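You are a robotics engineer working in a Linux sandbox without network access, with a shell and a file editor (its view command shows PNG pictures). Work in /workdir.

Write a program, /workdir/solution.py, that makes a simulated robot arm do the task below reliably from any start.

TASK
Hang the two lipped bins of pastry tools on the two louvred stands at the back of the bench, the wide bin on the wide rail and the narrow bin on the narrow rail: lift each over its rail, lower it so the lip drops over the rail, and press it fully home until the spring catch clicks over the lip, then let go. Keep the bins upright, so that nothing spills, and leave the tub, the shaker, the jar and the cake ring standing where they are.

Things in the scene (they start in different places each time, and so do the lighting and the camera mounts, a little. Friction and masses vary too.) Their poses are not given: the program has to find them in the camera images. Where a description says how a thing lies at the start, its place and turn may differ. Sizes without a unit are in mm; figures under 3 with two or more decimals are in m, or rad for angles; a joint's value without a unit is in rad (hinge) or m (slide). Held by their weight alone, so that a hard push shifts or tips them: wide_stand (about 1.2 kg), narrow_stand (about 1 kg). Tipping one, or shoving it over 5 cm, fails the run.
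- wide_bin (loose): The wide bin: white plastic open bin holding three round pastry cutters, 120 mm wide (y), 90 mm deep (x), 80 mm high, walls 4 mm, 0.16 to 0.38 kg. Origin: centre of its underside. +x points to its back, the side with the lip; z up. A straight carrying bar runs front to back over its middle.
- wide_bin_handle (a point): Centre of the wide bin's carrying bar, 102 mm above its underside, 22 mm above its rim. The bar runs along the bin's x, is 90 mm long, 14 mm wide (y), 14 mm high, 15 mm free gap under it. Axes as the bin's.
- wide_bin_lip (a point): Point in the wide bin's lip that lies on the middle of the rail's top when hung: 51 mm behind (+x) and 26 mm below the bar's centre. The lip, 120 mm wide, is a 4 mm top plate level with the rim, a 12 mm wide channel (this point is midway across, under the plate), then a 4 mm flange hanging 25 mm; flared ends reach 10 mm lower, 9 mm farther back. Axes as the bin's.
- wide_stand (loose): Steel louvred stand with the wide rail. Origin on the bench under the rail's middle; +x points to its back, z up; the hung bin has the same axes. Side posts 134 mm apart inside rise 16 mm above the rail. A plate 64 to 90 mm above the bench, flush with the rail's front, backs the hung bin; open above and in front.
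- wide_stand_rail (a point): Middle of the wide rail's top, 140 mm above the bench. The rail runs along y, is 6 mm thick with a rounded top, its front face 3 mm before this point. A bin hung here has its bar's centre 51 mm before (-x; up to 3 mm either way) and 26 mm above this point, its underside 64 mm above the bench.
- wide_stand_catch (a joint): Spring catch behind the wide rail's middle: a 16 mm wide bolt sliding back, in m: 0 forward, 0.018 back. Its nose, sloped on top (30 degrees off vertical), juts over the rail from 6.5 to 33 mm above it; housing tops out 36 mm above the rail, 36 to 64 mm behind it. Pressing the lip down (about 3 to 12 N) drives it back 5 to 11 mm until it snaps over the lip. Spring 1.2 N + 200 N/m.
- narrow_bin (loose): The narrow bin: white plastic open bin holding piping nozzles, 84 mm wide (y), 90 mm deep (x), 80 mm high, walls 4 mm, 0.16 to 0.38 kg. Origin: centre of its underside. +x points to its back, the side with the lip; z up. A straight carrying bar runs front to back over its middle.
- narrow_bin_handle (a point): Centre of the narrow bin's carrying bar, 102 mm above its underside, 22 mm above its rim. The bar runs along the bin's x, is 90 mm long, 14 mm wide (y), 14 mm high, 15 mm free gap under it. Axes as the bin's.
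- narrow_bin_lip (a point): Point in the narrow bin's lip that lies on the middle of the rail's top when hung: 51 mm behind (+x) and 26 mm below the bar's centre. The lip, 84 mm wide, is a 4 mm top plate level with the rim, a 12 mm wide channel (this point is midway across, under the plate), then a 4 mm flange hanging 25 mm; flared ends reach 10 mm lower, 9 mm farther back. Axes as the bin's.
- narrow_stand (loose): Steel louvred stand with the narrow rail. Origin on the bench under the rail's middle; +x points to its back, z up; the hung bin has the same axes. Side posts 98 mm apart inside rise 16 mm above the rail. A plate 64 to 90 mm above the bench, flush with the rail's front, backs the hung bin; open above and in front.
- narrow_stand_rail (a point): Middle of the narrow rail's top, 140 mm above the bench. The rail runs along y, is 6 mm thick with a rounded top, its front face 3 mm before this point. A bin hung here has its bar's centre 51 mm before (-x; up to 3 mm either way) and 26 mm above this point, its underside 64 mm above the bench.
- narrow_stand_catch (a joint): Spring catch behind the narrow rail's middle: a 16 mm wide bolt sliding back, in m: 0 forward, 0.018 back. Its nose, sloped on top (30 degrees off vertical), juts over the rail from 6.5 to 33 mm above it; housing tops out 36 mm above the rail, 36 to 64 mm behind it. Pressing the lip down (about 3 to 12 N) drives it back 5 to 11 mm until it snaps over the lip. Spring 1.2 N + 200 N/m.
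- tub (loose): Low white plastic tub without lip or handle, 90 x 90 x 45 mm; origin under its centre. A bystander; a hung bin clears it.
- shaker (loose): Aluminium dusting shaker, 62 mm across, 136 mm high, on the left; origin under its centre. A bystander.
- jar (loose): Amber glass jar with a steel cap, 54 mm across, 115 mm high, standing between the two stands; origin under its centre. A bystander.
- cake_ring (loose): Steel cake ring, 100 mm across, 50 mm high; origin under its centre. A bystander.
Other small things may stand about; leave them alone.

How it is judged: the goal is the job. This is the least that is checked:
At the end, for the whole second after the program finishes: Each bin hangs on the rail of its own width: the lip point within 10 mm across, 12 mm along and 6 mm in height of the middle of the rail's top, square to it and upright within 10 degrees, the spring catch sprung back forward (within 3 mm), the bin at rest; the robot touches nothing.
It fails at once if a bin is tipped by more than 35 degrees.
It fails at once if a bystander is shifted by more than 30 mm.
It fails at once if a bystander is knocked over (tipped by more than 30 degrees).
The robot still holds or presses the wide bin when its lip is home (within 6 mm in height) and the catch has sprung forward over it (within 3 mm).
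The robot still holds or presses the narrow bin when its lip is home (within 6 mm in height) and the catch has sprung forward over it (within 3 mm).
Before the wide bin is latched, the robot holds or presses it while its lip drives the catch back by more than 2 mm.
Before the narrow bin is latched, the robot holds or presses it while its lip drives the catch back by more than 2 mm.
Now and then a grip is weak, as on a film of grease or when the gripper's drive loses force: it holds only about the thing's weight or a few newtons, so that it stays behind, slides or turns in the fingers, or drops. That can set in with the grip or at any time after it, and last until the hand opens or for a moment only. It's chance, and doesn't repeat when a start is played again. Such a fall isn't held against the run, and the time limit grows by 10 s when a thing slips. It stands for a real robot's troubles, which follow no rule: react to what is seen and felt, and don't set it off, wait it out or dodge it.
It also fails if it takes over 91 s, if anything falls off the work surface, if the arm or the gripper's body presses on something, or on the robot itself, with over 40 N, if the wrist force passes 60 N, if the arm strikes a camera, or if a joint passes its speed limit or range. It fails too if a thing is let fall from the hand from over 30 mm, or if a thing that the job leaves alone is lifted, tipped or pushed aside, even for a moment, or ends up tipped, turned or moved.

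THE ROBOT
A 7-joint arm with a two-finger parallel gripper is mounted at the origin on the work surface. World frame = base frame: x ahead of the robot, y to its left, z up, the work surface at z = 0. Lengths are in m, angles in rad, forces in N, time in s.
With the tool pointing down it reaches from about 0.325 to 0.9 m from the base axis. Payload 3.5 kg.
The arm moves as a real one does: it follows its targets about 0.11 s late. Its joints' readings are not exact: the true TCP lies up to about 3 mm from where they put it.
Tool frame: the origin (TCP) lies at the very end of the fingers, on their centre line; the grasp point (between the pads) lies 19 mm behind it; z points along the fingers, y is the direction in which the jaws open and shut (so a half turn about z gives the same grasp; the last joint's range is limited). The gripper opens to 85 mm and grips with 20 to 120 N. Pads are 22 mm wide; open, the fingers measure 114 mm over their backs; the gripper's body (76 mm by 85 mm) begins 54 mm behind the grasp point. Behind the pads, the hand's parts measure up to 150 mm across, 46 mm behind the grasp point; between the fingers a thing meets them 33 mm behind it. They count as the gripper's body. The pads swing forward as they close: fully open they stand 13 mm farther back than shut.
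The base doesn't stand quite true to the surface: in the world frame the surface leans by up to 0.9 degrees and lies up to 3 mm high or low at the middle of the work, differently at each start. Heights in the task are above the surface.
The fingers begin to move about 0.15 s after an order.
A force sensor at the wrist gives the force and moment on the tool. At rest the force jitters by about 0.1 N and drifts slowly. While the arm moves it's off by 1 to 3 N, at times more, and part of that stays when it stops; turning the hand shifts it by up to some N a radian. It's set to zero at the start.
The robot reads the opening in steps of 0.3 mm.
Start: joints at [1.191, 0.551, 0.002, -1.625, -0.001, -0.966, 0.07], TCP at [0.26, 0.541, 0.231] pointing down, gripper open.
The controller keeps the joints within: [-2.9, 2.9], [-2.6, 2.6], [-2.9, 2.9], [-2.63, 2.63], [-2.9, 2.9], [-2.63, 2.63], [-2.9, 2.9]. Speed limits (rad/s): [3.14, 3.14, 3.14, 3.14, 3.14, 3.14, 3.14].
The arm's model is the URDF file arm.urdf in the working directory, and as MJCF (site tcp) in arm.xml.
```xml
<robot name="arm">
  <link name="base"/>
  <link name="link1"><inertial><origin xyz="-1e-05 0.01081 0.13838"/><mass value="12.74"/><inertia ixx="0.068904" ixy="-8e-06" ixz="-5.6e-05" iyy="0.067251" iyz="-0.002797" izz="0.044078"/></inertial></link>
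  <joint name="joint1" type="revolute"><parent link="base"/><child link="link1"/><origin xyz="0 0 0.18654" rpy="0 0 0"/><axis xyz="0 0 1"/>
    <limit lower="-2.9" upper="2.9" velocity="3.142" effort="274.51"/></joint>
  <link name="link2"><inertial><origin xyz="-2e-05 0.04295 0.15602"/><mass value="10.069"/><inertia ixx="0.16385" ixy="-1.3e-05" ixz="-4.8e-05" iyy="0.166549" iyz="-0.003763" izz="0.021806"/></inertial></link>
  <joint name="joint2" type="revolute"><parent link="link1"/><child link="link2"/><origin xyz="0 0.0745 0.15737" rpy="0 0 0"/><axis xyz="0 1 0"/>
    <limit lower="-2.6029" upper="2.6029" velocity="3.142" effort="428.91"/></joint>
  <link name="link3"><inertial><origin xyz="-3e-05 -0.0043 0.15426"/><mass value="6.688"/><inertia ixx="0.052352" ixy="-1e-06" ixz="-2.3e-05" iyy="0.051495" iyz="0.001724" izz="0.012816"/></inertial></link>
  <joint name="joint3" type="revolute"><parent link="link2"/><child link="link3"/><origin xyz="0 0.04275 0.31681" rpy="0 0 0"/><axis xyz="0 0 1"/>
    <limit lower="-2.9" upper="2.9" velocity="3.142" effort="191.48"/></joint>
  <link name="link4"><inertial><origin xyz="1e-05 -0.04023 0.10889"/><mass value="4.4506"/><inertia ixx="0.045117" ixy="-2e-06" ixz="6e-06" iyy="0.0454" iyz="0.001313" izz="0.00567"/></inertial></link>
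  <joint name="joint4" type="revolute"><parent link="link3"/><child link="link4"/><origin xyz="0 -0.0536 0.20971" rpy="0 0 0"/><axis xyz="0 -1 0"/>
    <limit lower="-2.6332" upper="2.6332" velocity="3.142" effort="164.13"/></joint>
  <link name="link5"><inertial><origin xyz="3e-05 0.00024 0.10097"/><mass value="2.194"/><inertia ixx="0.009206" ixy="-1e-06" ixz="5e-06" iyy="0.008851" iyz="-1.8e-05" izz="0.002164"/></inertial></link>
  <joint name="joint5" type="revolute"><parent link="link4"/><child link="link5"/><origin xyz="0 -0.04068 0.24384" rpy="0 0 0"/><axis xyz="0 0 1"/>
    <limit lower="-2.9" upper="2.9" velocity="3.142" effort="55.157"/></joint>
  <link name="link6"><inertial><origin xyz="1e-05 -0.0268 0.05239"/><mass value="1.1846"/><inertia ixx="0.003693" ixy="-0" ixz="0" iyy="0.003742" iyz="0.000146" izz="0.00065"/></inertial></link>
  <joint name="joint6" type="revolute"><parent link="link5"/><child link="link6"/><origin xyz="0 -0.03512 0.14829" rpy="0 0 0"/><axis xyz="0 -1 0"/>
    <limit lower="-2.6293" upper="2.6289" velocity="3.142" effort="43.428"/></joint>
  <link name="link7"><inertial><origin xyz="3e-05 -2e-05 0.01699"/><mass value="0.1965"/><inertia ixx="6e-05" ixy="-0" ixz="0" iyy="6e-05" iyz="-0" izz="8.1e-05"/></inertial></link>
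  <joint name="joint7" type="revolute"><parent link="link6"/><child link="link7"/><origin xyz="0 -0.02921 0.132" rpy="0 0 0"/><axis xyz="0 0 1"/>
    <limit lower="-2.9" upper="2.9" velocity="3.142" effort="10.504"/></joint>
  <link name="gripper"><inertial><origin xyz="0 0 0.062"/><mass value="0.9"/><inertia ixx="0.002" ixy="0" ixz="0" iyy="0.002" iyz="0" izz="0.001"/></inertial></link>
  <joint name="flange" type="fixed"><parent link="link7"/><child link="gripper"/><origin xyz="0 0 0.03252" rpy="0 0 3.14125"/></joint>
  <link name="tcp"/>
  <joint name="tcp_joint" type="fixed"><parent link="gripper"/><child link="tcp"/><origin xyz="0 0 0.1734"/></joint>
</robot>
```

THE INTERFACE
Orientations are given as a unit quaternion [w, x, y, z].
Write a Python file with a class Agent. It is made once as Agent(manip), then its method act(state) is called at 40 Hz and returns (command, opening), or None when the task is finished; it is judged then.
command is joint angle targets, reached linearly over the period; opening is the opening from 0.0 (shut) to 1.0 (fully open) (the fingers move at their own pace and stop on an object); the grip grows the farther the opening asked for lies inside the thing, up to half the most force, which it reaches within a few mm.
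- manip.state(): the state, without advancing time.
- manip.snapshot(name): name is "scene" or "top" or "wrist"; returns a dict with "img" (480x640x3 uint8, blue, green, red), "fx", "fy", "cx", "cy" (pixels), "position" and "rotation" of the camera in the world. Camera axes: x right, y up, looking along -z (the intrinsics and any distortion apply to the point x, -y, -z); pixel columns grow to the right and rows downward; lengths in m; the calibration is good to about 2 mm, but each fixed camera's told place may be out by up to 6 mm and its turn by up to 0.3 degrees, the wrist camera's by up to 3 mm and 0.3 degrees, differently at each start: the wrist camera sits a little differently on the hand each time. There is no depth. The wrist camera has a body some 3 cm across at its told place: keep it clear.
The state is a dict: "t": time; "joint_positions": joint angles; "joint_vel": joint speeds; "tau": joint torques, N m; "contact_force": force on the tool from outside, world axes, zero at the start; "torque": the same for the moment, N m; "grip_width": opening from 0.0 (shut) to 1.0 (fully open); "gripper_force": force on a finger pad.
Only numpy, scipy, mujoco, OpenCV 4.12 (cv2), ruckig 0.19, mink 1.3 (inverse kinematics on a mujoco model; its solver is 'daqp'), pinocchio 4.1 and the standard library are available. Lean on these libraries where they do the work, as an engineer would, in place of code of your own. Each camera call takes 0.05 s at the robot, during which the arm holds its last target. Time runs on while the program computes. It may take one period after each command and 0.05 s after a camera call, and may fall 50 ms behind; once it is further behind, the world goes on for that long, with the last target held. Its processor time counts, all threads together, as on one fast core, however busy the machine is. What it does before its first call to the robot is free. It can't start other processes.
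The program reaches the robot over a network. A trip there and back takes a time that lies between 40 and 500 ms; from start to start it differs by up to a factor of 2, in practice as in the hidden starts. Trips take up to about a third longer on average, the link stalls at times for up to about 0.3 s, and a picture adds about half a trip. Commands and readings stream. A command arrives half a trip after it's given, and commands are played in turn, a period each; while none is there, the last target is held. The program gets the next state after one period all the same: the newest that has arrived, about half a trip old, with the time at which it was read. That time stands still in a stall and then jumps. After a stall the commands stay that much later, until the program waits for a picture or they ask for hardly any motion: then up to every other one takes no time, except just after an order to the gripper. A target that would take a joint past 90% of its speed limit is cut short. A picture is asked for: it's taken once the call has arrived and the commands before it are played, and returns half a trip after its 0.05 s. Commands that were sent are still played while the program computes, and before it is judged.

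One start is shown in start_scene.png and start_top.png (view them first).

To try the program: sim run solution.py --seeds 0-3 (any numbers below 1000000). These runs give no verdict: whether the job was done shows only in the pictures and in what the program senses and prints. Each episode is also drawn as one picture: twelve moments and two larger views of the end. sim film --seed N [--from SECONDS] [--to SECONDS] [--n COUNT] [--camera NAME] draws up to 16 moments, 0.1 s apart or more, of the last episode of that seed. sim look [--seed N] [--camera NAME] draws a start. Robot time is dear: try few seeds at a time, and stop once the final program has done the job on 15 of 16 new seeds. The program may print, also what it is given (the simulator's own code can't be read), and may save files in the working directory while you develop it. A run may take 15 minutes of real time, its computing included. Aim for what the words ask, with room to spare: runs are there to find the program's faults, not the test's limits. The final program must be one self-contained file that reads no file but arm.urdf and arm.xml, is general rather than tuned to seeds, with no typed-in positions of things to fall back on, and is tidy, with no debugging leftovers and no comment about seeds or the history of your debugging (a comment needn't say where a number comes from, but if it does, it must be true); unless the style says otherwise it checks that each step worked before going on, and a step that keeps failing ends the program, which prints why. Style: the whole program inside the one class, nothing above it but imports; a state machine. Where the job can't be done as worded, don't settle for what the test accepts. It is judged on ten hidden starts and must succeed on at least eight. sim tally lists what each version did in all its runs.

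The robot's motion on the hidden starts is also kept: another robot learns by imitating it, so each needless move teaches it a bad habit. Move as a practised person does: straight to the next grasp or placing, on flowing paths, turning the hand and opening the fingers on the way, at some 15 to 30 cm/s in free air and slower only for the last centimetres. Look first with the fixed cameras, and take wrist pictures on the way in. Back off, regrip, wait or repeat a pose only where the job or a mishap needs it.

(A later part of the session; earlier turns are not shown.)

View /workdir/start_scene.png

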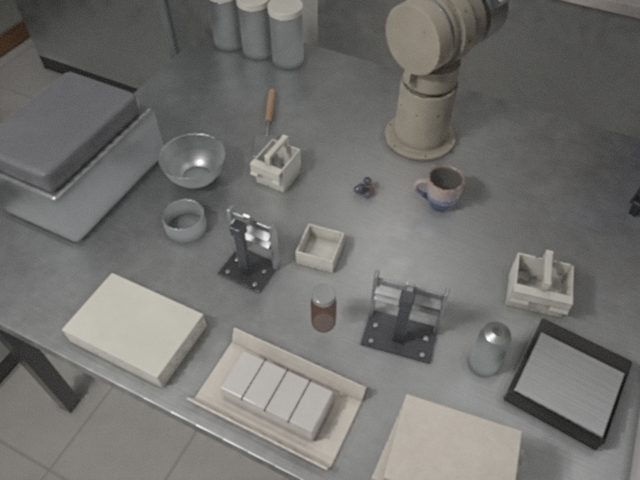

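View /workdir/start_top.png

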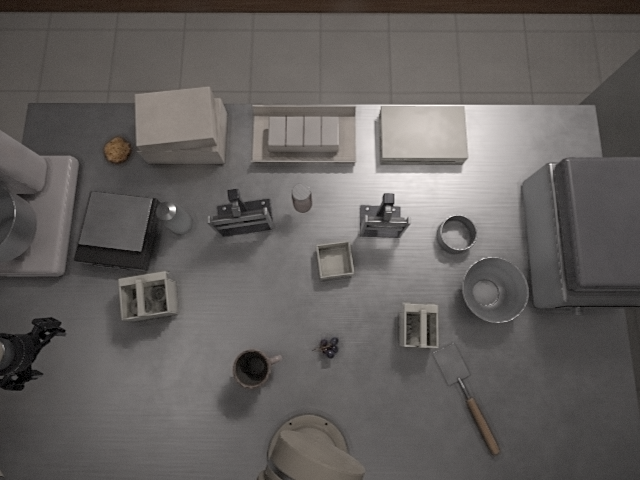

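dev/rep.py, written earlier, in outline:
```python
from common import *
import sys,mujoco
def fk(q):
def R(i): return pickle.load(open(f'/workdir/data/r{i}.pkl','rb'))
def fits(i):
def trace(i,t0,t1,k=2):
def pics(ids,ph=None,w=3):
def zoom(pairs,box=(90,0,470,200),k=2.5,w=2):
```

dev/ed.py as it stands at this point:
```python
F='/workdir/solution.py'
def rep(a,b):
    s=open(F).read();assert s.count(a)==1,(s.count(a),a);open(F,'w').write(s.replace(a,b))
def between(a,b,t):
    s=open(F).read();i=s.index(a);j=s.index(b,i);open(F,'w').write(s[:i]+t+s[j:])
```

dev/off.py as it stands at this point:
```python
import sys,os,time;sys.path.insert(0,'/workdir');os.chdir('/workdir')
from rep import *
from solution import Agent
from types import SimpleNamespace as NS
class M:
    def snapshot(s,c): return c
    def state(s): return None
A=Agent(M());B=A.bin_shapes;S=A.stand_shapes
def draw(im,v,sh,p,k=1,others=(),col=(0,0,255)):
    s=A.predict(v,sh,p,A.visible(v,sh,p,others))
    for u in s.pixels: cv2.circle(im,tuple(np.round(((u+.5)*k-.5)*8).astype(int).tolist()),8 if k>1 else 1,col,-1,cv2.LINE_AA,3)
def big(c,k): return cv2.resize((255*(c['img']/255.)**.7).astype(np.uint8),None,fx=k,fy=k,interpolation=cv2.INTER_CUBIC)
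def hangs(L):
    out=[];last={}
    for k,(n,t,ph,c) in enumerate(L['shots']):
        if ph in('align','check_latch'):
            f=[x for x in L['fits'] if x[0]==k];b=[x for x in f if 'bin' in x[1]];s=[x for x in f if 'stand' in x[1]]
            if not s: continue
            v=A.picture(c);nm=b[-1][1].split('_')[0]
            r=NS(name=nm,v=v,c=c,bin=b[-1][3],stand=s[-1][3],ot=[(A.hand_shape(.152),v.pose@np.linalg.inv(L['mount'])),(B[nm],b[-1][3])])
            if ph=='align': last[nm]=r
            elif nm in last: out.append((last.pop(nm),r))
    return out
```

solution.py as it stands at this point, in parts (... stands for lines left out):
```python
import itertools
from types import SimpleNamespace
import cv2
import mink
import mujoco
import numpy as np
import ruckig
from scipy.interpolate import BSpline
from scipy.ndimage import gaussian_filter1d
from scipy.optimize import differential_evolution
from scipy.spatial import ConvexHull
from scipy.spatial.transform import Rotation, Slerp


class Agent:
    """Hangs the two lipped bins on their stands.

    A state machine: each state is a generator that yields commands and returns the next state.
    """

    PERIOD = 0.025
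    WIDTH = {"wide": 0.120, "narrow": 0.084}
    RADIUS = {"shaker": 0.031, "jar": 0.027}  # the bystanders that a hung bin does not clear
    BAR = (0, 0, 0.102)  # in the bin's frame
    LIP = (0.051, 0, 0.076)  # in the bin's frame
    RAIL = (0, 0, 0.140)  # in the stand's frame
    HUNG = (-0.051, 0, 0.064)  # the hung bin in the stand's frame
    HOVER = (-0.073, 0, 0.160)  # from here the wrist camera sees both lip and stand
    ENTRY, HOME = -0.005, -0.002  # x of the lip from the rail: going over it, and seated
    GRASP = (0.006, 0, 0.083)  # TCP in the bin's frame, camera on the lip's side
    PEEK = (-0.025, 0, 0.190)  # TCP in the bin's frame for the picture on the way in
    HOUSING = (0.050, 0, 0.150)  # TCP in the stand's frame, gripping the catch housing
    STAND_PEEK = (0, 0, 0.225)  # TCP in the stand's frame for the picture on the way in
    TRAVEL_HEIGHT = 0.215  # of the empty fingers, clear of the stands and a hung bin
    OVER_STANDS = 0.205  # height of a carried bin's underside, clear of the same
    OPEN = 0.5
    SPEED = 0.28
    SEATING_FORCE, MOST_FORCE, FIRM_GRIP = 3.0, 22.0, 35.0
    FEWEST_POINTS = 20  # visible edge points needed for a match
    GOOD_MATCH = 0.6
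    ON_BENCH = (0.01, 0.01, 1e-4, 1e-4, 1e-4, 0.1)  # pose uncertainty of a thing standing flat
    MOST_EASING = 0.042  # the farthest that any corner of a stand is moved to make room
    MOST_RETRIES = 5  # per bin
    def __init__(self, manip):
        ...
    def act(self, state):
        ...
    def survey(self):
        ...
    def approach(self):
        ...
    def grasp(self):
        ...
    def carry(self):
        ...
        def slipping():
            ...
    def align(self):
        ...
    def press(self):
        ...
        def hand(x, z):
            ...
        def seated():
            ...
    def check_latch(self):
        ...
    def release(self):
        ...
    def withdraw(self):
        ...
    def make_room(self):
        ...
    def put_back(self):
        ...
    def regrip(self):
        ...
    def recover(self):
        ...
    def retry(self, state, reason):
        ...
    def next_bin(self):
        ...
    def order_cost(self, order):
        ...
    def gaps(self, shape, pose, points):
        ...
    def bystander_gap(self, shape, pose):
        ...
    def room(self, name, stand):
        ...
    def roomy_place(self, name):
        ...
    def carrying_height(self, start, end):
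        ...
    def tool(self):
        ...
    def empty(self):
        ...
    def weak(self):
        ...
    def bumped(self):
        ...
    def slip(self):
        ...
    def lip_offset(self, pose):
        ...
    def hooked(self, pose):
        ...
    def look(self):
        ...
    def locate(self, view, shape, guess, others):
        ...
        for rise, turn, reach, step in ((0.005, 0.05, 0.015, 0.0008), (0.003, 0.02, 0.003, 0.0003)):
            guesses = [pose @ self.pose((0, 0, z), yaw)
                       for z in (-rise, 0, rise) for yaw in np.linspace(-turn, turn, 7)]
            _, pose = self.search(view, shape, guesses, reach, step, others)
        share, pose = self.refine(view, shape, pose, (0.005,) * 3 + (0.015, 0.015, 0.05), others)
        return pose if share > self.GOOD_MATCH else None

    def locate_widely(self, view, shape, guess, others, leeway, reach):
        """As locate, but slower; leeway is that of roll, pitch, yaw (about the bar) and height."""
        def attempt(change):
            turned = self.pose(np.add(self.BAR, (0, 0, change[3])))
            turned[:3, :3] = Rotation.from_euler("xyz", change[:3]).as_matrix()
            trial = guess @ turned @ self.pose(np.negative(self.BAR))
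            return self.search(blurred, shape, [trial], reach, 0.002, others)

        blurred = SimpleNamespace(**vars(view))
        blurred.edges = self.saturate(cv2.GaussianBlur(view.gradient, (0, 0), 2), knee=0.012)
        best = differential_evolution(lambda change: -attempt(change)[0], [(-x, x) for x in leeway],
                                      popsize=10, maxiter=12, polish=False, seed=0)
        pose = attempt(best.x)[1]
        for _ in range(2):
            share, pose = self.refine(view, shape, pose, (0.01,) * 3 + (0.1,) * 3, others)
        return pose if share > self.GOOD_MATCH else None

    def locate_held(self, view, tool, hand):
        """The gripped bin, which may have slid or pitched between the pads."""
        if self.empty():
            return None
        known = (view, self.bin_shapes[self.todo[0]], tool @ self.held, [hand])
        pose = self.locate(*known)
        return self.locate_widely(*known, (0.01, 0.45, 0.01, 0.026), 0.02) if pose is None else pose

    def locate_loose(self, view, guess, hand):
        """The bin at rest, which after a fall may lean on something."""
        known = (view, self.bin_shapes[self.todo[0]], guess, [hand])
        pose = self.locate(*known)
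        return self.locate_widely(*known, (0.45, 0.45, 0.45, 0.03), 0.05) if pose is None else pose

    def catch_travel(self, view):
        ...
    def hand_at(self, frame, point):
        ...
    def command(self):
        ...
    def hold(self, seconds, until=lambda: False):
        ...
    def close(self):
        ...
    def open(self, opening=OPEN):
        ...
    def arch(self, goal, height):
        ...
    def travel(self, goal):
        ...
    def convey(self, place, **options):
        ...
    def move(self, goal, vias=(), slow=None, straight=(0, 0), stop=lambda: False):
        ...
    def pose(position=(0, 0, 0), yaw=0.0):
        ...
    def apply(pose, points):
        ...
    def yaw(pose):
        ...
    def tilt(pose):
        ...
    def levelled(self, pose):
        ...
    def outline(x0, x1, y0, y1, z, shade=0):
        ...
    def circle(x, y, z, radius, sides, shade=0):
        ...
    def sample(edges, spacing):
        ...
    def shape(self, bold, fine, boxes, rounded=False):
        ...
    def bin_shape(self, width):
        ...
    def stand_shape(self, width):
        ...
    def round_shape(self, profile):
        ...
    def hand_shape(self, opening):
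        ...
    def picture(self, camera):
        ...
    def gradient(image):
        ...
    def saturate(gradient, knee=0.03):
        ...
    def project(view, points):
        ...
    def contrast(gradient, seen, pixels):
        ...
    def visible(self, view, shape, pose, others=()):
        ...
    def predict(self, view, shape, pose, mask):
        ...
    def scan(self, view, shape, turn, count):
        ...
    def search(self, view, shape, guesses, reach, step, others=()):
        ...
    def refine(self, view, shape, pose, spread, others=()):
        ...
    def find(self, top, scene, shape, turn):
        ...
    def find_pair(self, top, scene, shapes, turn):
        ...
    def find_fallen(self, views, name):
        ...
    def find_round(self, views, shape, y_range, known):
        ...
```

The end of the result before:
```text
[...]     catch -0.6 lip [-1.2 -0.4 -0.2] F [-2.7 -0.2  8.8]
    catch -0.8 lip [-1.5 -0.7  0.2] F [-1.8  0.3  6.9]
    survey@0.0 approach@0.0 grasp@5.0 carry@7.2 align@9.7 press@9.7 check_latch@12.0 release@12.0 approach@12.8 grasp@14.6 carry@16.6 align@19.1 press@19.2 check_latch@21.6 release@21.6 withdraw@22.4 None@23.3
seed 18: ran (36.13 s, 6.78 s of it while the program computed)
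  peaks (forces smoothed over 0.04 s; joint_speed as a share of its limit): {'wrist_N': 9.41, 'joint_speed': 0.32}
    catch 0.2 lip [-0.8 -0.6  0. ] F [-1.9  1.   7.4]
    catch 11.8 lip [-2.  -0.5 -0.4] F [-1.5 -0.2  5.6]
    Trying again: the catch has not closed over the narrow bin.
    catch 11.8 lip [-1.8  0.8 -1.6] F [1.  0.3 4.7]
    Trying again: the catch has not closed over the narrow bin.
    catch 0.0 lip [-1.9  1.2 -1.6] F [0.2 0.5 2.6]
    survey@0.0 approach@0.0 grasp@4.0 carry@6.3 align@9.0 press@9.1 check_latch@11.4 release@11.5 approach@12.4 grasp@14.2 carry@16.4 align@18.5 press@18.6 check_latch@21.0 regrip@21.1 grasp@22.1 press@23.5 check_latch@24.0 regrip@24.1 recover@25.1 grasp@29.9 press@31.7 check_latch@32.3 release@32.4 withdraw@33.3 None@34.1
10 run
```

```bash
cd /workdir/dev; python -c "
from rep import *
fits(10);trace(10,6,11,8);fits(18);pics([18],('check_latch','regrip','recover'))
t=[s['t'] for s,T,n in R(15)['log'] if n=='press'][0];trace(15,t+1.8,t+3.8,4)"
```

View /workdir/pics/a.png

```text
10 3 3.9 approach narrow_bin 0.90 [401.6 188.1   3.7] [ -0.0   0.5 -30.1] bar in hand [ 30.7  -0.5 -85.7] [-0.2  0.5 -0.1]
10 4 7.8 align narrow_bin 0.85 [573.9 135.6 158.0] [ 0.1 -0.3  6.1] bar in hand [-6.2  3.2 18.2] [ 0.1 -0.5 -0.0]
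10 5 10.7 regrip narrow_bin 0.85 [401.8 188.4   2.7] [ -0.1  -0.0 -29.9] bar in hand [-7.1  3.3 16.9] [ 0.0 -1.0  0.1]
10 6 14.0 align narrow_bin 0.82 [573.8 135.4 159.6] [0.3 0.2 6.1] bar in hand [-5.5  3.2 19.5] [ 0.3  0.1 -0.1]
10 6 14.0 align narrow_stand 0.92 [650.1 137.0   0.9] [0.3 0.7 5.6] lip [-27.6   7.1  94.1] [-0.0 -0.4  0.5]
10 7 16.4 check_latch narrow_bin 0.74 [601.1 132.3  64.8] [ 0.4 -0.5  5.6] bar in hand [-5.5  3.3 19.4] [ 0.4 -0.9 -0.1]
10 7 16.4 check_latch narrow_stand 0.80 [650.0 137.3   1.1] [0.2 0.9 5.8] lip [-0.9 -0.3  0.1] [ 0.2 -1.3 -0.2]
10 8 19.6 approach wide_bin 0.88 [ 365.4 -233.4    1.5] [  0.7   0.1 -20.6] bar in hand [ 27.4  -2.2 -88.0] [ 0.7  0.3 -0.7]
10 9 23.3 align wide_bin 0.79 [ 495.3 -132.2  158.6] [-0.0  0.0 -0.7] bar in hand [-6.0  3.5 17.7] [-0.0 -0.0 -0.0]
10 9 23.3 align wide_stand 0.93 [ 569.7 -139.2   -0.1] [ 0.3  0.8 -1.4] lip [-26.7   6.9  94.3] [-0.3 -0.7  0.7]
10 10 25.7 check_latch wide_bin 0.73 [ 519.8 -138.5   64.7] [ 0.4  0.2 -1.3] bar in hand [-5.6  3.1 18.7] [ 0.1 -0.4  0.0]
10 10 25.7 check_latch wide_stand 0.81 [ 569.9 -138.9    0.2] [ 0.2  1.0 -1.3] lip [-1.2 -0.7  0.3] [ 0.2 -0.7 -0.0]
6.17 carry [407.4 184.8  89.5] [408.0 185.6  87.2] [0.2 1.3 5.6] [ 2.0  0.4 -0.1] 0.152 59.6
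6.38 carry [407.4 184.8 119.3] [408.0 185.6  87.2] [-0.0  1.7  7.1] [ 2.3  1.2 -0.1] 0.152 59.9
6.56 carry [408.0 184.6 173.5] [405.5 184.1  88.5] [-1.3 -0.3 -3.6] [-0.4  0.8 -0.0] 0.152 58.5
6.76 carry [415.9 182.3 225.4] [405.6 184.1 118.0] [-0.7 -0.2 -3.4] [-0.0  0.0  0.0] 0.156 33.9
6.94 carry [453.9 171.0 242.8] [406.9 184.5 168.1] [ 0.2 -0.4 -0.4] [ 0.0 -0.0  0.0] 0.156 33.9
7.16 carry [507.4 155.0 243.0] [415.7 182.7 225.7] [-0.5 -0.8 -2.8] [ 0.2  0.9 -0.0] 0.156 33.9
7.37 carry [557.7 140.1 243.0] [454.5 171.4 245.2] [-1.0 -0.2 -1.7] [ 0.1  0.2 -0.0] 0.156 33.9
7.58 carry [580.7 133.2 243.0] [509.1 154.2 243.3] [-1.5 -0.1 -2.1] [ 0.0  0.1 -0.0] 0.156 33.9
7.78 align [582.0 132.8 243.0] [558.2 139.3 242.2] [ 1.8 -0.5 -1.5] [-0.3 -1.0  0.1] 0.156 33.9
8.37 put_back [575.6 134.6 243.1] [581.6 133.0 243.4] [-0.2  0.1 -2.1] [-0.1  0.2 -0.0] 0.156 33.9
8.57 put_back [538.5 145.0 243.5] [578.9 133.0 242.6] [ 1.1 -0.4 -1.8] [-0.6 -1.0 -0.0] 0.156 33.9
8.77 put_back [485.0 159.9 243.7] [550.7 140.7 242.7] [ 0.6 -0.2 -3.9] [-0.1 -0.8  0.0] 0.156 33.9
8.97 put_back [432.6 174.5 240.7] [499.2 155.4 244.7] [-1.9  1.0 -4.1] [0.2 0.4 0.0] 0.156 33.9
9.18 put_back [409.0 181.1 207.8] [446.3 170.7 244.5] [ 0.3  1.2 -1.0] [ 0.4  0.7 -0.1] 0.156 33.9
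9.38 put_back [406.0 181.9 155.2] [414.7 180.9 224.4] [-1.4  0.6 -0.5] [0.3 1.0 0.0] 0.156 33.9
9.57 put_back [405.8 182.0 120.9] [407.4 182.2 170.9] [-0.5 -0.1 -3.7] [-0.0  0.3 -0.0] 0.156 33.9
9.78 put_back [405.8 182.0 104.2] [406.6 182.0 129.7] [ 0.1 -1.1 -2.3] [-0.1  0.1 -0.0] 0.156 33.9
9.95 put_back [405.8 182.0  92.8] [406.8 182.3 111.0] [-0.4  0.2 -2.7] [-0.0  0.0 -0.0] 0.156 33.9
10.17 put_back [405.8 182.0  87.7] [406.5 182.4  96.8] [-0.1  0.0 -1.4] [-0.0 -0.0 -0.0] 0.156 33.9
10.38 regrip [405.8 182.0  87.5] [405.8 182.1  88.6] [ 0.7 -0.1 -2.4] [-0.1 -0.0 -0.0] 0.156 33.9
10.55 regrip [405.8 182.0  87.5] [406.0 182.2  87.8] [ 0.1  0.1 -2.0] [-0.0 -0.1 -0.1] 0.156 33.9
18 3 4.0 approach wide_bin 0.90 [379.9 243.3   3.6] [-0.3 -1.2 26.5] bar in hand [ 18.8  -1.8 -86.2] [-0.4 -1.0 -0.7]
18 4 9.1 align wide_bin 0.86 [ 514.3 -216.0  152.7] [ -0.1   0.0 -10.0] bar in hand [-6.0  1.0 11.7] [-0.0 -0.0 -0.3]
18 4 9.1 align wide_stand 0.91 [ 583.8 -236.7    5.0] [ -0.0  -0.4 -10.6] lip [-19.7   8.1  83.8] [-0.0  0.4  0.6]
18 5 11.5 check_latch wide_bin 0.81 [ 534.1 -227.3   68.0] [  0.0  -1.3 -10.6] bar in hand [-6.0  1.0 11.7] [ 0.0 -0.8 -0.2]
18 5 11.5 check_latch wide_stand 0.71 [ 584.4 -236.1    5.1] [ -0.0  -0.4 -10.5] lip [-0.8 -0.6  0.0] [ 0.1 -0.9 -0.0]
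18 6 14.2 approach narrow_bin 0.92 [613.7  58.5   6.4] [-0.2 -0.8 26.7] bar in hand [ 20.1  -3.7 -81.7] [-0.2 -0.8 -0.8]
18 7 18.6 align narrow_bin 0.91 [481.4 250.9 160.3] [-0.1  0.3  2.6] bar in hand [-5.9  0.9 17.9] [-0.0  0.3 -0.2]
18 7 18.6 align narrow_stand 0.88 [554.5 249.9   6.3] [-0.2 -0.4  0.8] lip [-19.9   3.1  89.9] [0.1 0.7 1.8]
18 8 21.1 check_latch narrow_bin 0.80 [503.4 249.6  68.3] [-0.1 -1.9  0.9] bar in hand [-6.1  0.8 17.7] [ 0.1 -1.1 -0.2]
18 8 21.1 check_latch narrow_stand 0.75 [555.3 250.6   6.4] [-0.2 -0.6  0.9] lip [-2.0 -0.5 -0.4] [ 0.1 -1.3 -0.0]
18 9 22.1 regrip narrow_bin 0.65 [503.9 249.6  65.7] [-0.0 -3.1  1.1] bar in hand [-7.5  1.0 15.9] [ 0.1 -2.4  0.0]
18 10 24.1 check_latch narrow_bin 0.71 [504.0 251.2  67.4] [-0.3 -1.7  0.6] bar in hand [-6.3  0.9 18.6] [-0.1 -0.9 -0.3]
18 10 24.1 check_latch narrow_stand 0.77 [556.0 251.4   6.5] [ 0.0 -0.6  0.5] lip [-1.8  0.8 -1.6] [-0.3 -1.1  0.2]
18 11 25.1 regrip narrow_bin 0.50 [506.8 250.4  66.7] [-0.2 -1.5  1.4] bar in hand [-1.3  1.2 18.3] [ 0.0 -1.1  0.5]
18 11 25.1 regrip narrow_bin 0.31 [499.4 239.2  92.5] [-2.9  5.3  1.6] bar in hand [ 3.4 -5.1 43.5] [-2.7  5.8  0.8]
18 11 25.1 regrip narrow_bin 0.34 [499.5 239.6  92.3] [-3.1  5.2  1.0] bar in hand [ 3.5 -4.5 43.2] [-2.8  5.7  0.2]
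18 12 29.9 recover narrow_bin 0.64 [503.6 251.1  66.2] [ 0.2 -2.6  0.6] bar in hand [ -8.2   0.7 -22.4] [ 0.3 -1.8 -0.3]
18 13 32.4 check_latch narrow_bin 0.70 [504.0 251.7  67.7] [-0.3 -1.2  0.4] bar in hand [-6.0  0.9 18.7] [-0.4 -0.5 -0.1]
18 13 32.4 check_latch narrow_stand 0.76 [556.6 251.4   6.3] [ 0.1 -0.5  0.3] lip [-1.9  1.2 -1.6] [-0.4 -0.6  0.1]
10.55 press [ 562.1 -305.2  161.8] [ 559.7 -306.1  174.1] [-2.6 -0.0 -1.0] [-1.1  5.0  0.2] 0.152 58.6
10.66 press [ 562.1 -305.1  157.3] [ 560.9 -305.7  168.8] [-2.2  0.5 -2.2] [-0.3  4.3  0.0] 0.152 58.6
10.76 press [ 562.1 -305.1  152.8] [ 561.7 -305.4  164.0] [-1.6 -0.3 -1.0] [-0.5  3.2  0.5] 0.152 58.7
10.84 press [ 562.0 -305.0  148.6] [ 562.2 -305.2  160.3] [-1.1  0.0 -0.8] [-0.4  2.8  0.4] 0.152 58.6
10.94 press [ 562.0 -305.0  145.6] [ 562.2 -305.0  155.8] [-1.6 -0.2 -1.8] [-0.4  2.7  0.4] 0.152 58.6
10.94 press [ 562.0 -305.0  144.0] [ 562.2 -305.0  155.8] [-1.6 -0.2 -1.8] [-0.4  2.7  0.4] 0.152 58.6
11.15 press [ 562.0 -305.0  143.6] [ 562.2 -304.7  147.7] [-0.8  0.2 -1.6] [-0.4  0.6  0.5] 0.152 58.6
11.27 press [ 562.0 -305.0  143.6] [ 562.3 -304.8  147.1] [-1.5  0.0 -0.8] [-0.1  3.3  0.3] 0.152 58.6
11.34 press [ 562.0 -305.0  143.6] [ 563.0 -305.0  145.5] [ 0.5 -0.6 -1.9] [-0.5 -0.5 -0.1] 0.152 58.5
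11.46 press [ 562.0 -305.0  143.6] [ 562.5 -304.8  144.0] [-0.3  0.1  0.7] [ 0.2 -0.7  0.1] 0.152 58.9
11.56 press [ 562.0 -305.0  143.6] [ 562.6 -304.9  144.0] [-0.2  0.4  0.4] [ 0.3 -0.7  0.1] 0.152 58.8
11.65 press [ 562.0 -305.0  143.6] [ 562.6 -305.0  144.0] [0.1 0.3 0.2] [ 0.0 -1.4  0.1] 0.152 58.8
11.76 press [ 562.0 -305.0  143.5] [ 562.6 -305.0  144.0] [0.4 0.1 0.5] [ 0.1 -1.8  0.1] 0.152 58.9
11.87 press [ 562.0 -304.9  143.2] [ 562.5 -305.0  143.9] [0.5 0.1 0.9] [ 0.0 -2.2  0.0] 0.152 58.9
11.95 press [ 562.0 -304.9  142.8] [ 562.5 -305.0  143.9] [0.4 0.2 1.7] [ 0.0 -2.4  0.1] 0.152 58.9
12.06 press [ 562.0 -304.9  142.3] [ 562.4 -305.0  143.7] [0.2 0.5 3.2] [ 0.5 -2.8  0.1] 0.152 59.1
12.16 press [ 562.0 -304.9  142.0] [ 562.3 -305.0  143.5] [-0.5  0.9  5.6] [ 1.7 -2.7  0.3] 0.152 59.5
12.27 press [ 562.0 -304.9  141.9] [ 562.2 -305.0  143.3] [-1.2  1.7  8.8] [ 3.2 -2.2  0.3] 0.152 59.9
12.37 release [ 562.0 -304.9  141.9] [ 562.2 -305.1  143.2] [-1.8  1.9 10.4] [ 3.8 -2.1  0.5] 0.152 60.2
```

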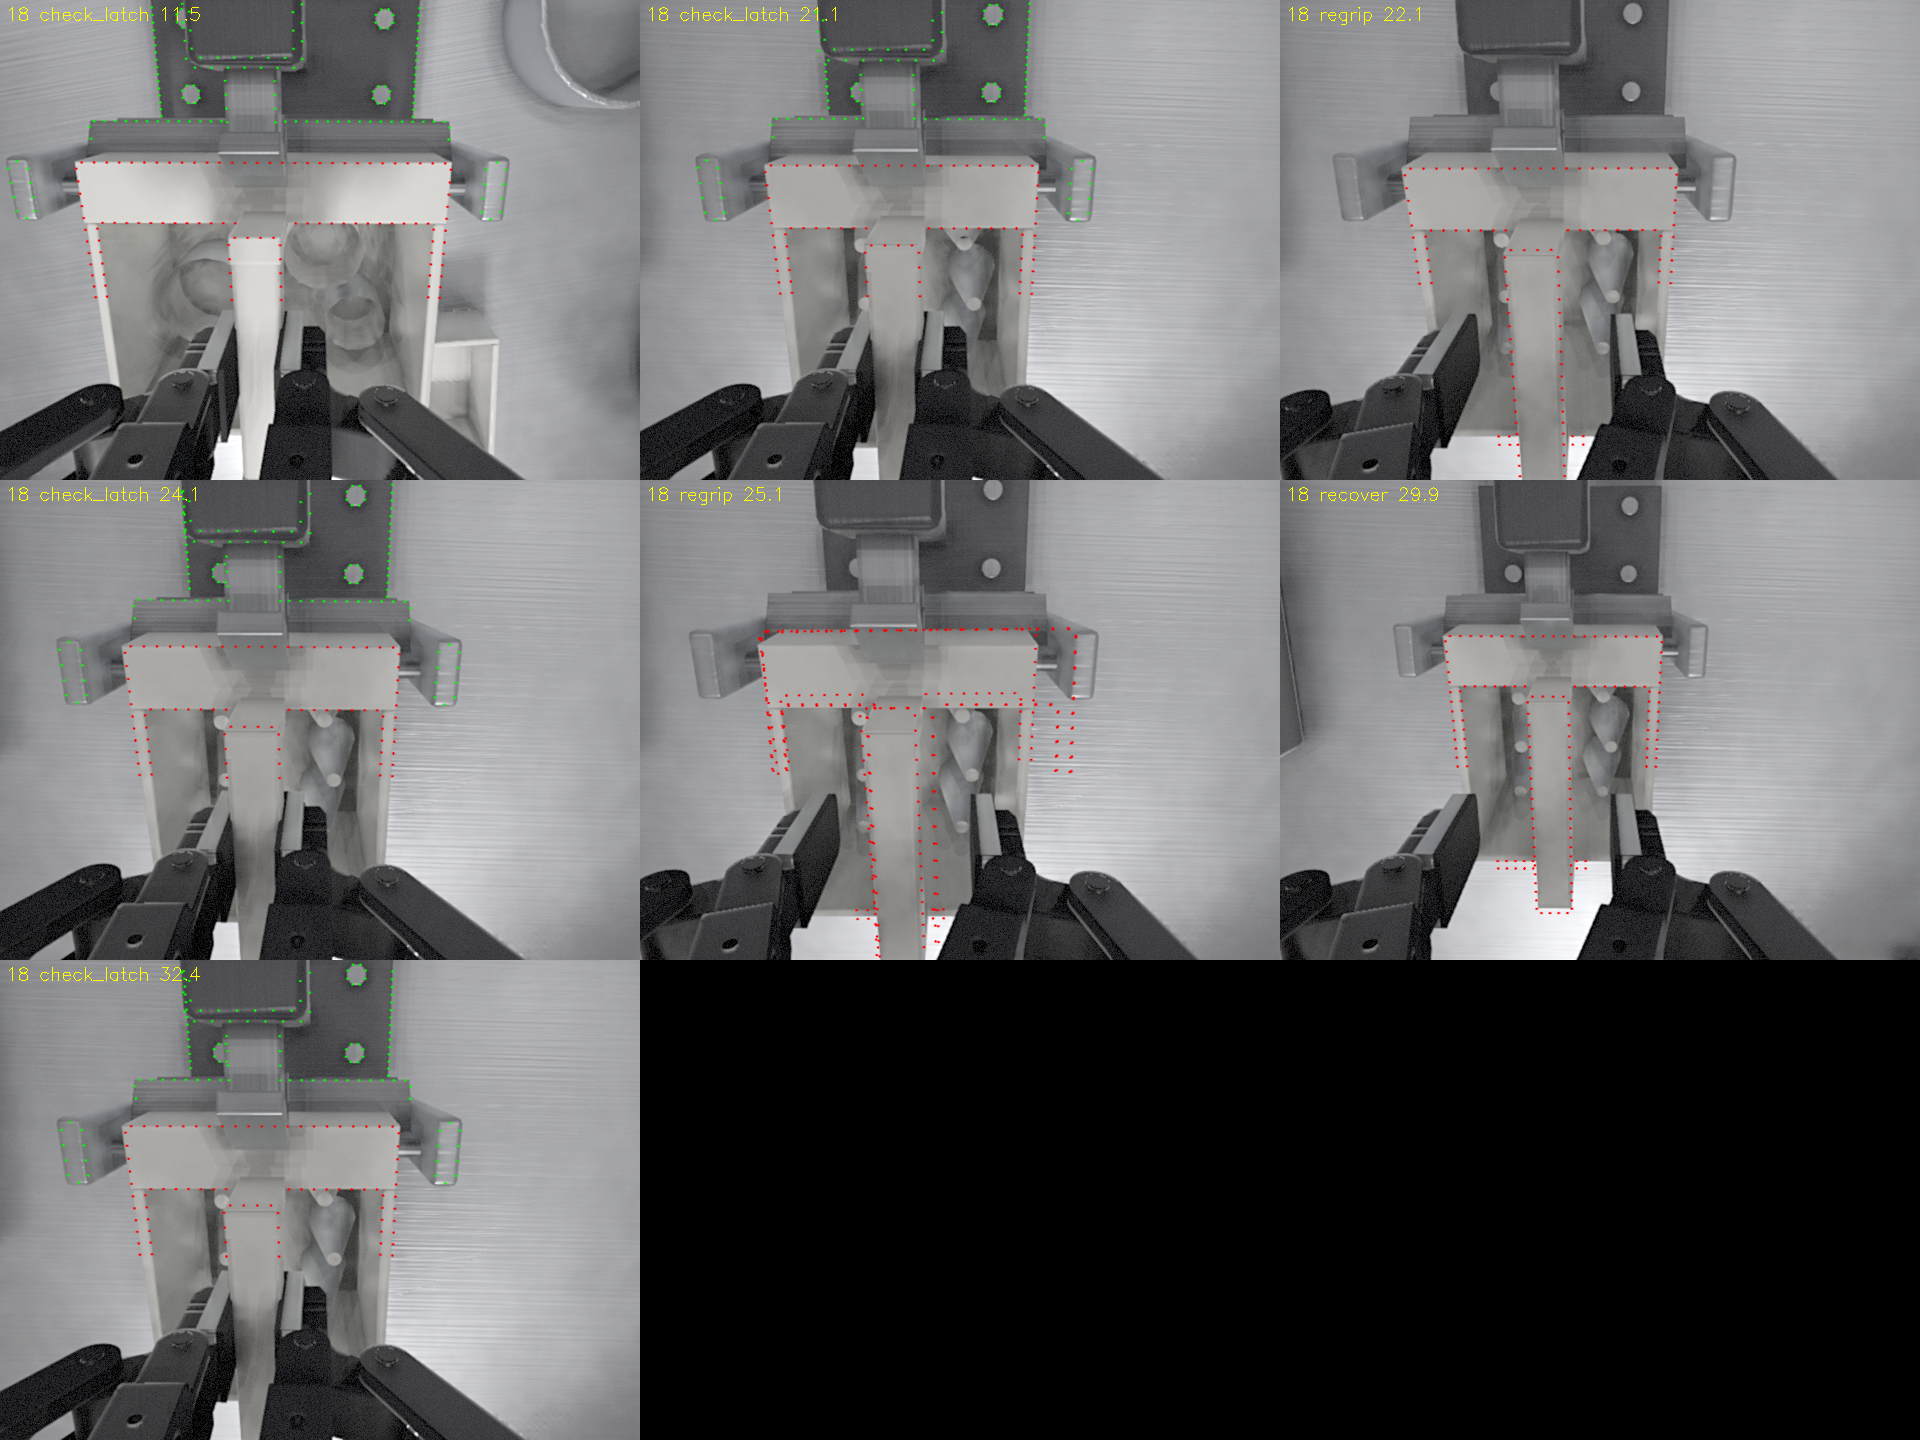

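```bash
cd /workdir/dev; export OMP_NUM_THREADS=1 OPENBLAS_NUM_THREADS=1
python - <<'E'
from ed import *
between("    def locate_widely","    def locate_held",'''    def locate_widely(self, view, shape, guess, others, leeway, reach):
        """As locate, but slower: a beam search within a leeway of roll, pitch, yaw and height."""
        def varied(pose, change):
            turned = self.pose(np.add(self.BAR, (0, 0, change[3])))
            turned[:3, :3] = Rotation.from_euler("xyz", change[:3]).as_matrix()
            return pose @ turned @ self.pose(np.negative(self.BAR))

        def changes(count, scale):
            return (2 * sampler.random(count) - 1) * leeway * scale

        sampler = qmc.Halton(4, scramble=False)
        starts = [self.search(view, shape, [varied(guess, change)], reach, 0.0013, others)
                  for change in changes(200, 1)]
        results = []
        for _, pose in sorted(starts, key=lambda start: -start[0])[:6]:
            for scale in (0.5, 0.25, 0.12, 0.06):
                guesses = [pose] + [varied(pose, change) for change in changes(20, scale)]
                _, pose = self.search(view, shape, guesses, 0.02 * scale, 0.002 * scale, others)
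            results.append(self.refine(view, shape, pose, (0.01,) * 3 + (0.1,) * 3, others))
        share, pose = max(results, key=lambda result: result[0])
        return pose if share > self.GOOD_MATCH else None

''')
rep("from scipy.optimize import differential_evolution\n","")
rep("Rotation, Slerp\n","Rotation, Slerp\nfrom scipy.stats import qmc\n")
rep("(0.45, 0.45, 0.45, 0.03), 0.05)","(0.4, 0.4, 0.4, 0.025), 0.04)")
E
cat > t9.py <<'E'
from off import *
import glob
rng=np.random.default_rng(0)
mode=sys.argv[1]
if mode=='catch':
  for f in sorted(glob.glob('data/r*.pkl')):
    for a,c in hangs(pickle.load(open(f,'rb'))):
        st=A.locate(c.v,S[c.name],c.stand,c.ot)
        seen=A.predict(c.v,A.nose_shape,st,slice(None));tr=np.arange(-.002,.013,.0002)
        s=cv2.dilate(A.contrast(c.v.edges,seen,seen.pixels[:,None]+np.outer(tr,st[:3,0])@seen.flow),np.ones((1,7)));m=s.mean(0);j=m[:20].argmax()
        print(f[5:-4],'%.2f %.2f'%(m[j],m[(tr>.004)&(tr<.0105)].max()),(s[:,j].reshape(3,-1).mean(1)*10).round().astype(int),end=' | ')
  print()
  sh=A.round_shape([(45,0),(82,77)])
  for i in range(24):
    d=load(i);top,sc=A.picture(d['top']),A.picture(d['scene']);b=A.find_pair(top,sc,B,1.2);s=A.find_pair(top,sc,S,.56);known=[(B[k],b[k]) for k in B]+[(S[k],s[k]) for k in S]
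    t=time.process_time();p=A.find_round((top,sc),sh,(-.52,-.25),known);t=time.process_time()-t
    print(i,p[:2,3]*1e3,'gap %.0f t%.2f'%(1e3*min(A.gaps(B[k],s[k]@A.pose(A.HUNG),[p[:3,3]])[0]-.083 for k in S),t))
else:
  for i in range(9,19):
    L=R(i)
    for k,n,s,p,_ in L['fits']:
        ph=L['shots'][k][2]
        if 'bin' not in n or s<.6 or (ph=='approach')!=(mode=='loose'): continue
        v=A.picture(L['shots'][k][3]);h=[(A.hand_shape(.152 if ph in('align','check_latch') else .5),v.pose@np.linalg.inv(L['mount']))]
        lw,re=((.4,.4,.4,.025),.04) if mode=='loose' else ((.01,.45,.01,.026),.02)
        c=rng.uniform(-.8,.8,4)*lw;T=A.pose(np.r_[rng.uniform(-.6,.6,2)*re,.102+c[3]]);T[:3,:3]=Ro.from_euler('xyz',c[:3]).as_matrix()
        t=time.process_time();q=A.locate_widely(v,B[n[:-4]],p@T@A.pose((0,0,-.102)),h,lw,re);t=time.process_time()-t
        print(i,ph[:3],None if q is None else '%.1fmm %.1f°'%(1e3*np.linalg.norm(A.apply(q,A.BAR)-A.apply(p,A.BAR)),np.linalg.norm(eu(np.linalg.inv(p)@q))),end=' | ')
  print(t)
E
for m in catch held loose; do python t9.py $m > /tmp/$m.txt 2>&1 & done; wait; cat /tmp/{catch,held,loose}.txt
```

```text
r1 0.90 0.73 [ 9 10  8] | r1 0.92 0.75 [ 9 10  9] | r10 0.92 0.77 [ 9 10  9] | r10 0.95 0.73 [ 9 10  9] | r11 0.82 0.78 [7 9 9] | r11 0.89 0.78 [ 8 10  9] | r12 0.95 0.65 [10  9 10] | r12 0.92 0.69 [ 8 10  9] | r13 0.96 0.55 [10 10  9] | r13 0.94 0.60 [ 9 10  9] | r14 0.87 0.75 [8 9 9] | r14 0.94 0.79 [ 9 10 10] | r15 0.90 0.52 [ 8 10 10] | r15 0.90 0.59 [ 8 10  9] | r16 0.95 0.67 [10 10  9] | r16 0.97 0.73 [10 10 10] | r17 0.89 0.64 [ 8 10  9] | r17 0.96 0.63 [10 10  9] | r18 0.88 0.73 [ 8 10  8] | r18 0.81 0.81 [ 5 10  9] | r2 0.87 0.54 [8 9 8] | r2 0.95 0.54 [ 9 10  9] | r23 0.94 0.76 [ 9 10 10] | r3 0.94 0.68 [ 9 10  9] | r3 0.93 0.66 [ 8 10 10] | r4 0.90 0.76 [ 8 10  9] | r4 0.92 0.73 [ 9 10  9] | r5 0.97 0.65 [10 10 10] | r5 0.94 0.63 [ 9 10  9] | r6 0.82 0.77 [ 6 10  9] | r6 0.92 0.78 [ 9 10  9] | r7 0.92 0.74 [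 8 10 10] | r7 0.87 0.80 [ 6 10 10] | r8 0.93 0.72 [ 9 10  9] | r8 0.90 0.78 [ 8 10  9] | r9 0.96 0.61 [10 10  9] | r9 0.97 0.66 [10 10 10] | 
0 [ 410.0 -518.0] gap 287 t0.16
1 [ 394.0 -492.0] gap 87 t0.17
2 [ 470.0 -444.0] gap 163 t0.16
3 [ 498.0 -378.0] gap 41 t0.15
4 [ 344.0 -466.0] gap 189 t0.17
5 [ 388.0 -516.0] gap 280 t0.17
6 [ 398.0 -520.0] gap 270 t0.16
7 [ 374.0 -476.0] gap 203 t0.15
8 [ 684.0 -454.0] gap 64 t0.16
9 [ 372.0 -498.0] gap 136 t0.17
10 [ 420.0 -514.0] gap 241 t0.17
11 [ 408.0 -514.0] gap 121 t0.18
12 [ 364.0 -478.0] gap 243 t0.16
13 [ 420.0 -502.0] gap 204 t0.18
14 [ 388.0 -470.0] gap 305 t0.18
15 [ 396.0 -504.0] gap 105 t0.19
16 [ 416.0 -514.0] gap 116 t0.18
17 [ 382.0 -480.0] gap 234 t0.20
18 [ 370.0 -504.0] gap 174 t0.19
19 [ 656.0 -398.0] gap 145 t0.17
20 [ 428.0 -498.0] gap 167 t0.17
21 [ 546.0 -420.0] gap 130 t0.17
22 [ 460.0 -372.0] gap 69 t0.17
23 [ 360.0 -476.0] gap 251 t0.19
9 ali 1.2mm 1.2° | 9 che 1.4mm 1.6° | 9 ali 0.6mm 0.7° | 9 che 0.5mm 0.7° | 10 ali 0.4mm 0.3° | 10 reg 0.1mm 0.0° | 10 ali 0.1mm 0.1° | 10 che 0.2mm 0.2° | 10 ali 0.0mm 0.0° | 10 che 0.4mm 0.5° | 11 ali 0.3mm 0.2° | 11 che 0.1mm 0.2° | 11 ali 0.3mm 0.6° | 11 che 0.2mm 0.2° | 12 ali 0.0mm 0.0° | 12 che 0.2mm 0.2° | 12 ali 0.1mm 0.1° | 12 che 0.3mm 0.7° | 13 ali 0.3mm 0.5° | 13 che 0.4mm 0.8° | 13 ali 0.1mm 0.2° | 13 che 0.1mm 0.1° | 14 ali 0.3mm 0.5° | 14 che 0.1mm 0.1° | 14 ali 0.1mm 0.2° | 14 che 0.1mm 0.1° | 15 ali 0.1mm 0.1° | 15 che 0.1mm 0.1° | 15 ali 0.1mm 0.2° | 15 che 0.2mm 0.2° | 16 ali 0.1mm 0.2° | 16 che 0.1mm 0.2° | 16 ali 0.1mm 0.1° | 16 che 0.7mm 1.0° | 17 ali 0.0mm 0.0° | 17 che 0.9mm 1.1° | 17 ali 0.2mm 0.1° | 17 che 1.7mm 1.8° | 18 ali 0.0mm 0.0° | 18 che 0.1mm 0.1° | 18 ali 0.9mm 1.2° | 18 che 0.3mm 0.3° | 18 reg 1.7mm 3.4° | 18 che 2.1mm 3.3° | 18 rec 1.9mm 3.9° | 18 che 2.6mm 4.1° | 0.8092442609999964
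9 app 0.0mm 0.0° | 9 app 0.4mm 0.3° | 10 app 4.4mm 7.2° | 10 app 0.1mm 0.2° | 11 app 0.1mm 0.2° | 11 app 0.1mm 0.2° | 12 app 0.2mm 0.3° | 12 app 0.1mm 0.1° | 13 app 0.0mm 0.0° | 13 app 0.1mm 0.1° | 14 app 0.0mm 0.1° | 14 app 0.1mm 0.1° | 15 app 8.2mm 2.9° | 15 app 2.5mm 3.0° | 16 app 4.0mm 7.3° | 16 app 0.0mm 0.0° | 17 app 0.1mm 0.3° | 17 app 0.2mm 0.4° | 18 app 0.1mm 0.2° | 18 app 2.8mm 5.7° | 4.124669866999994
```

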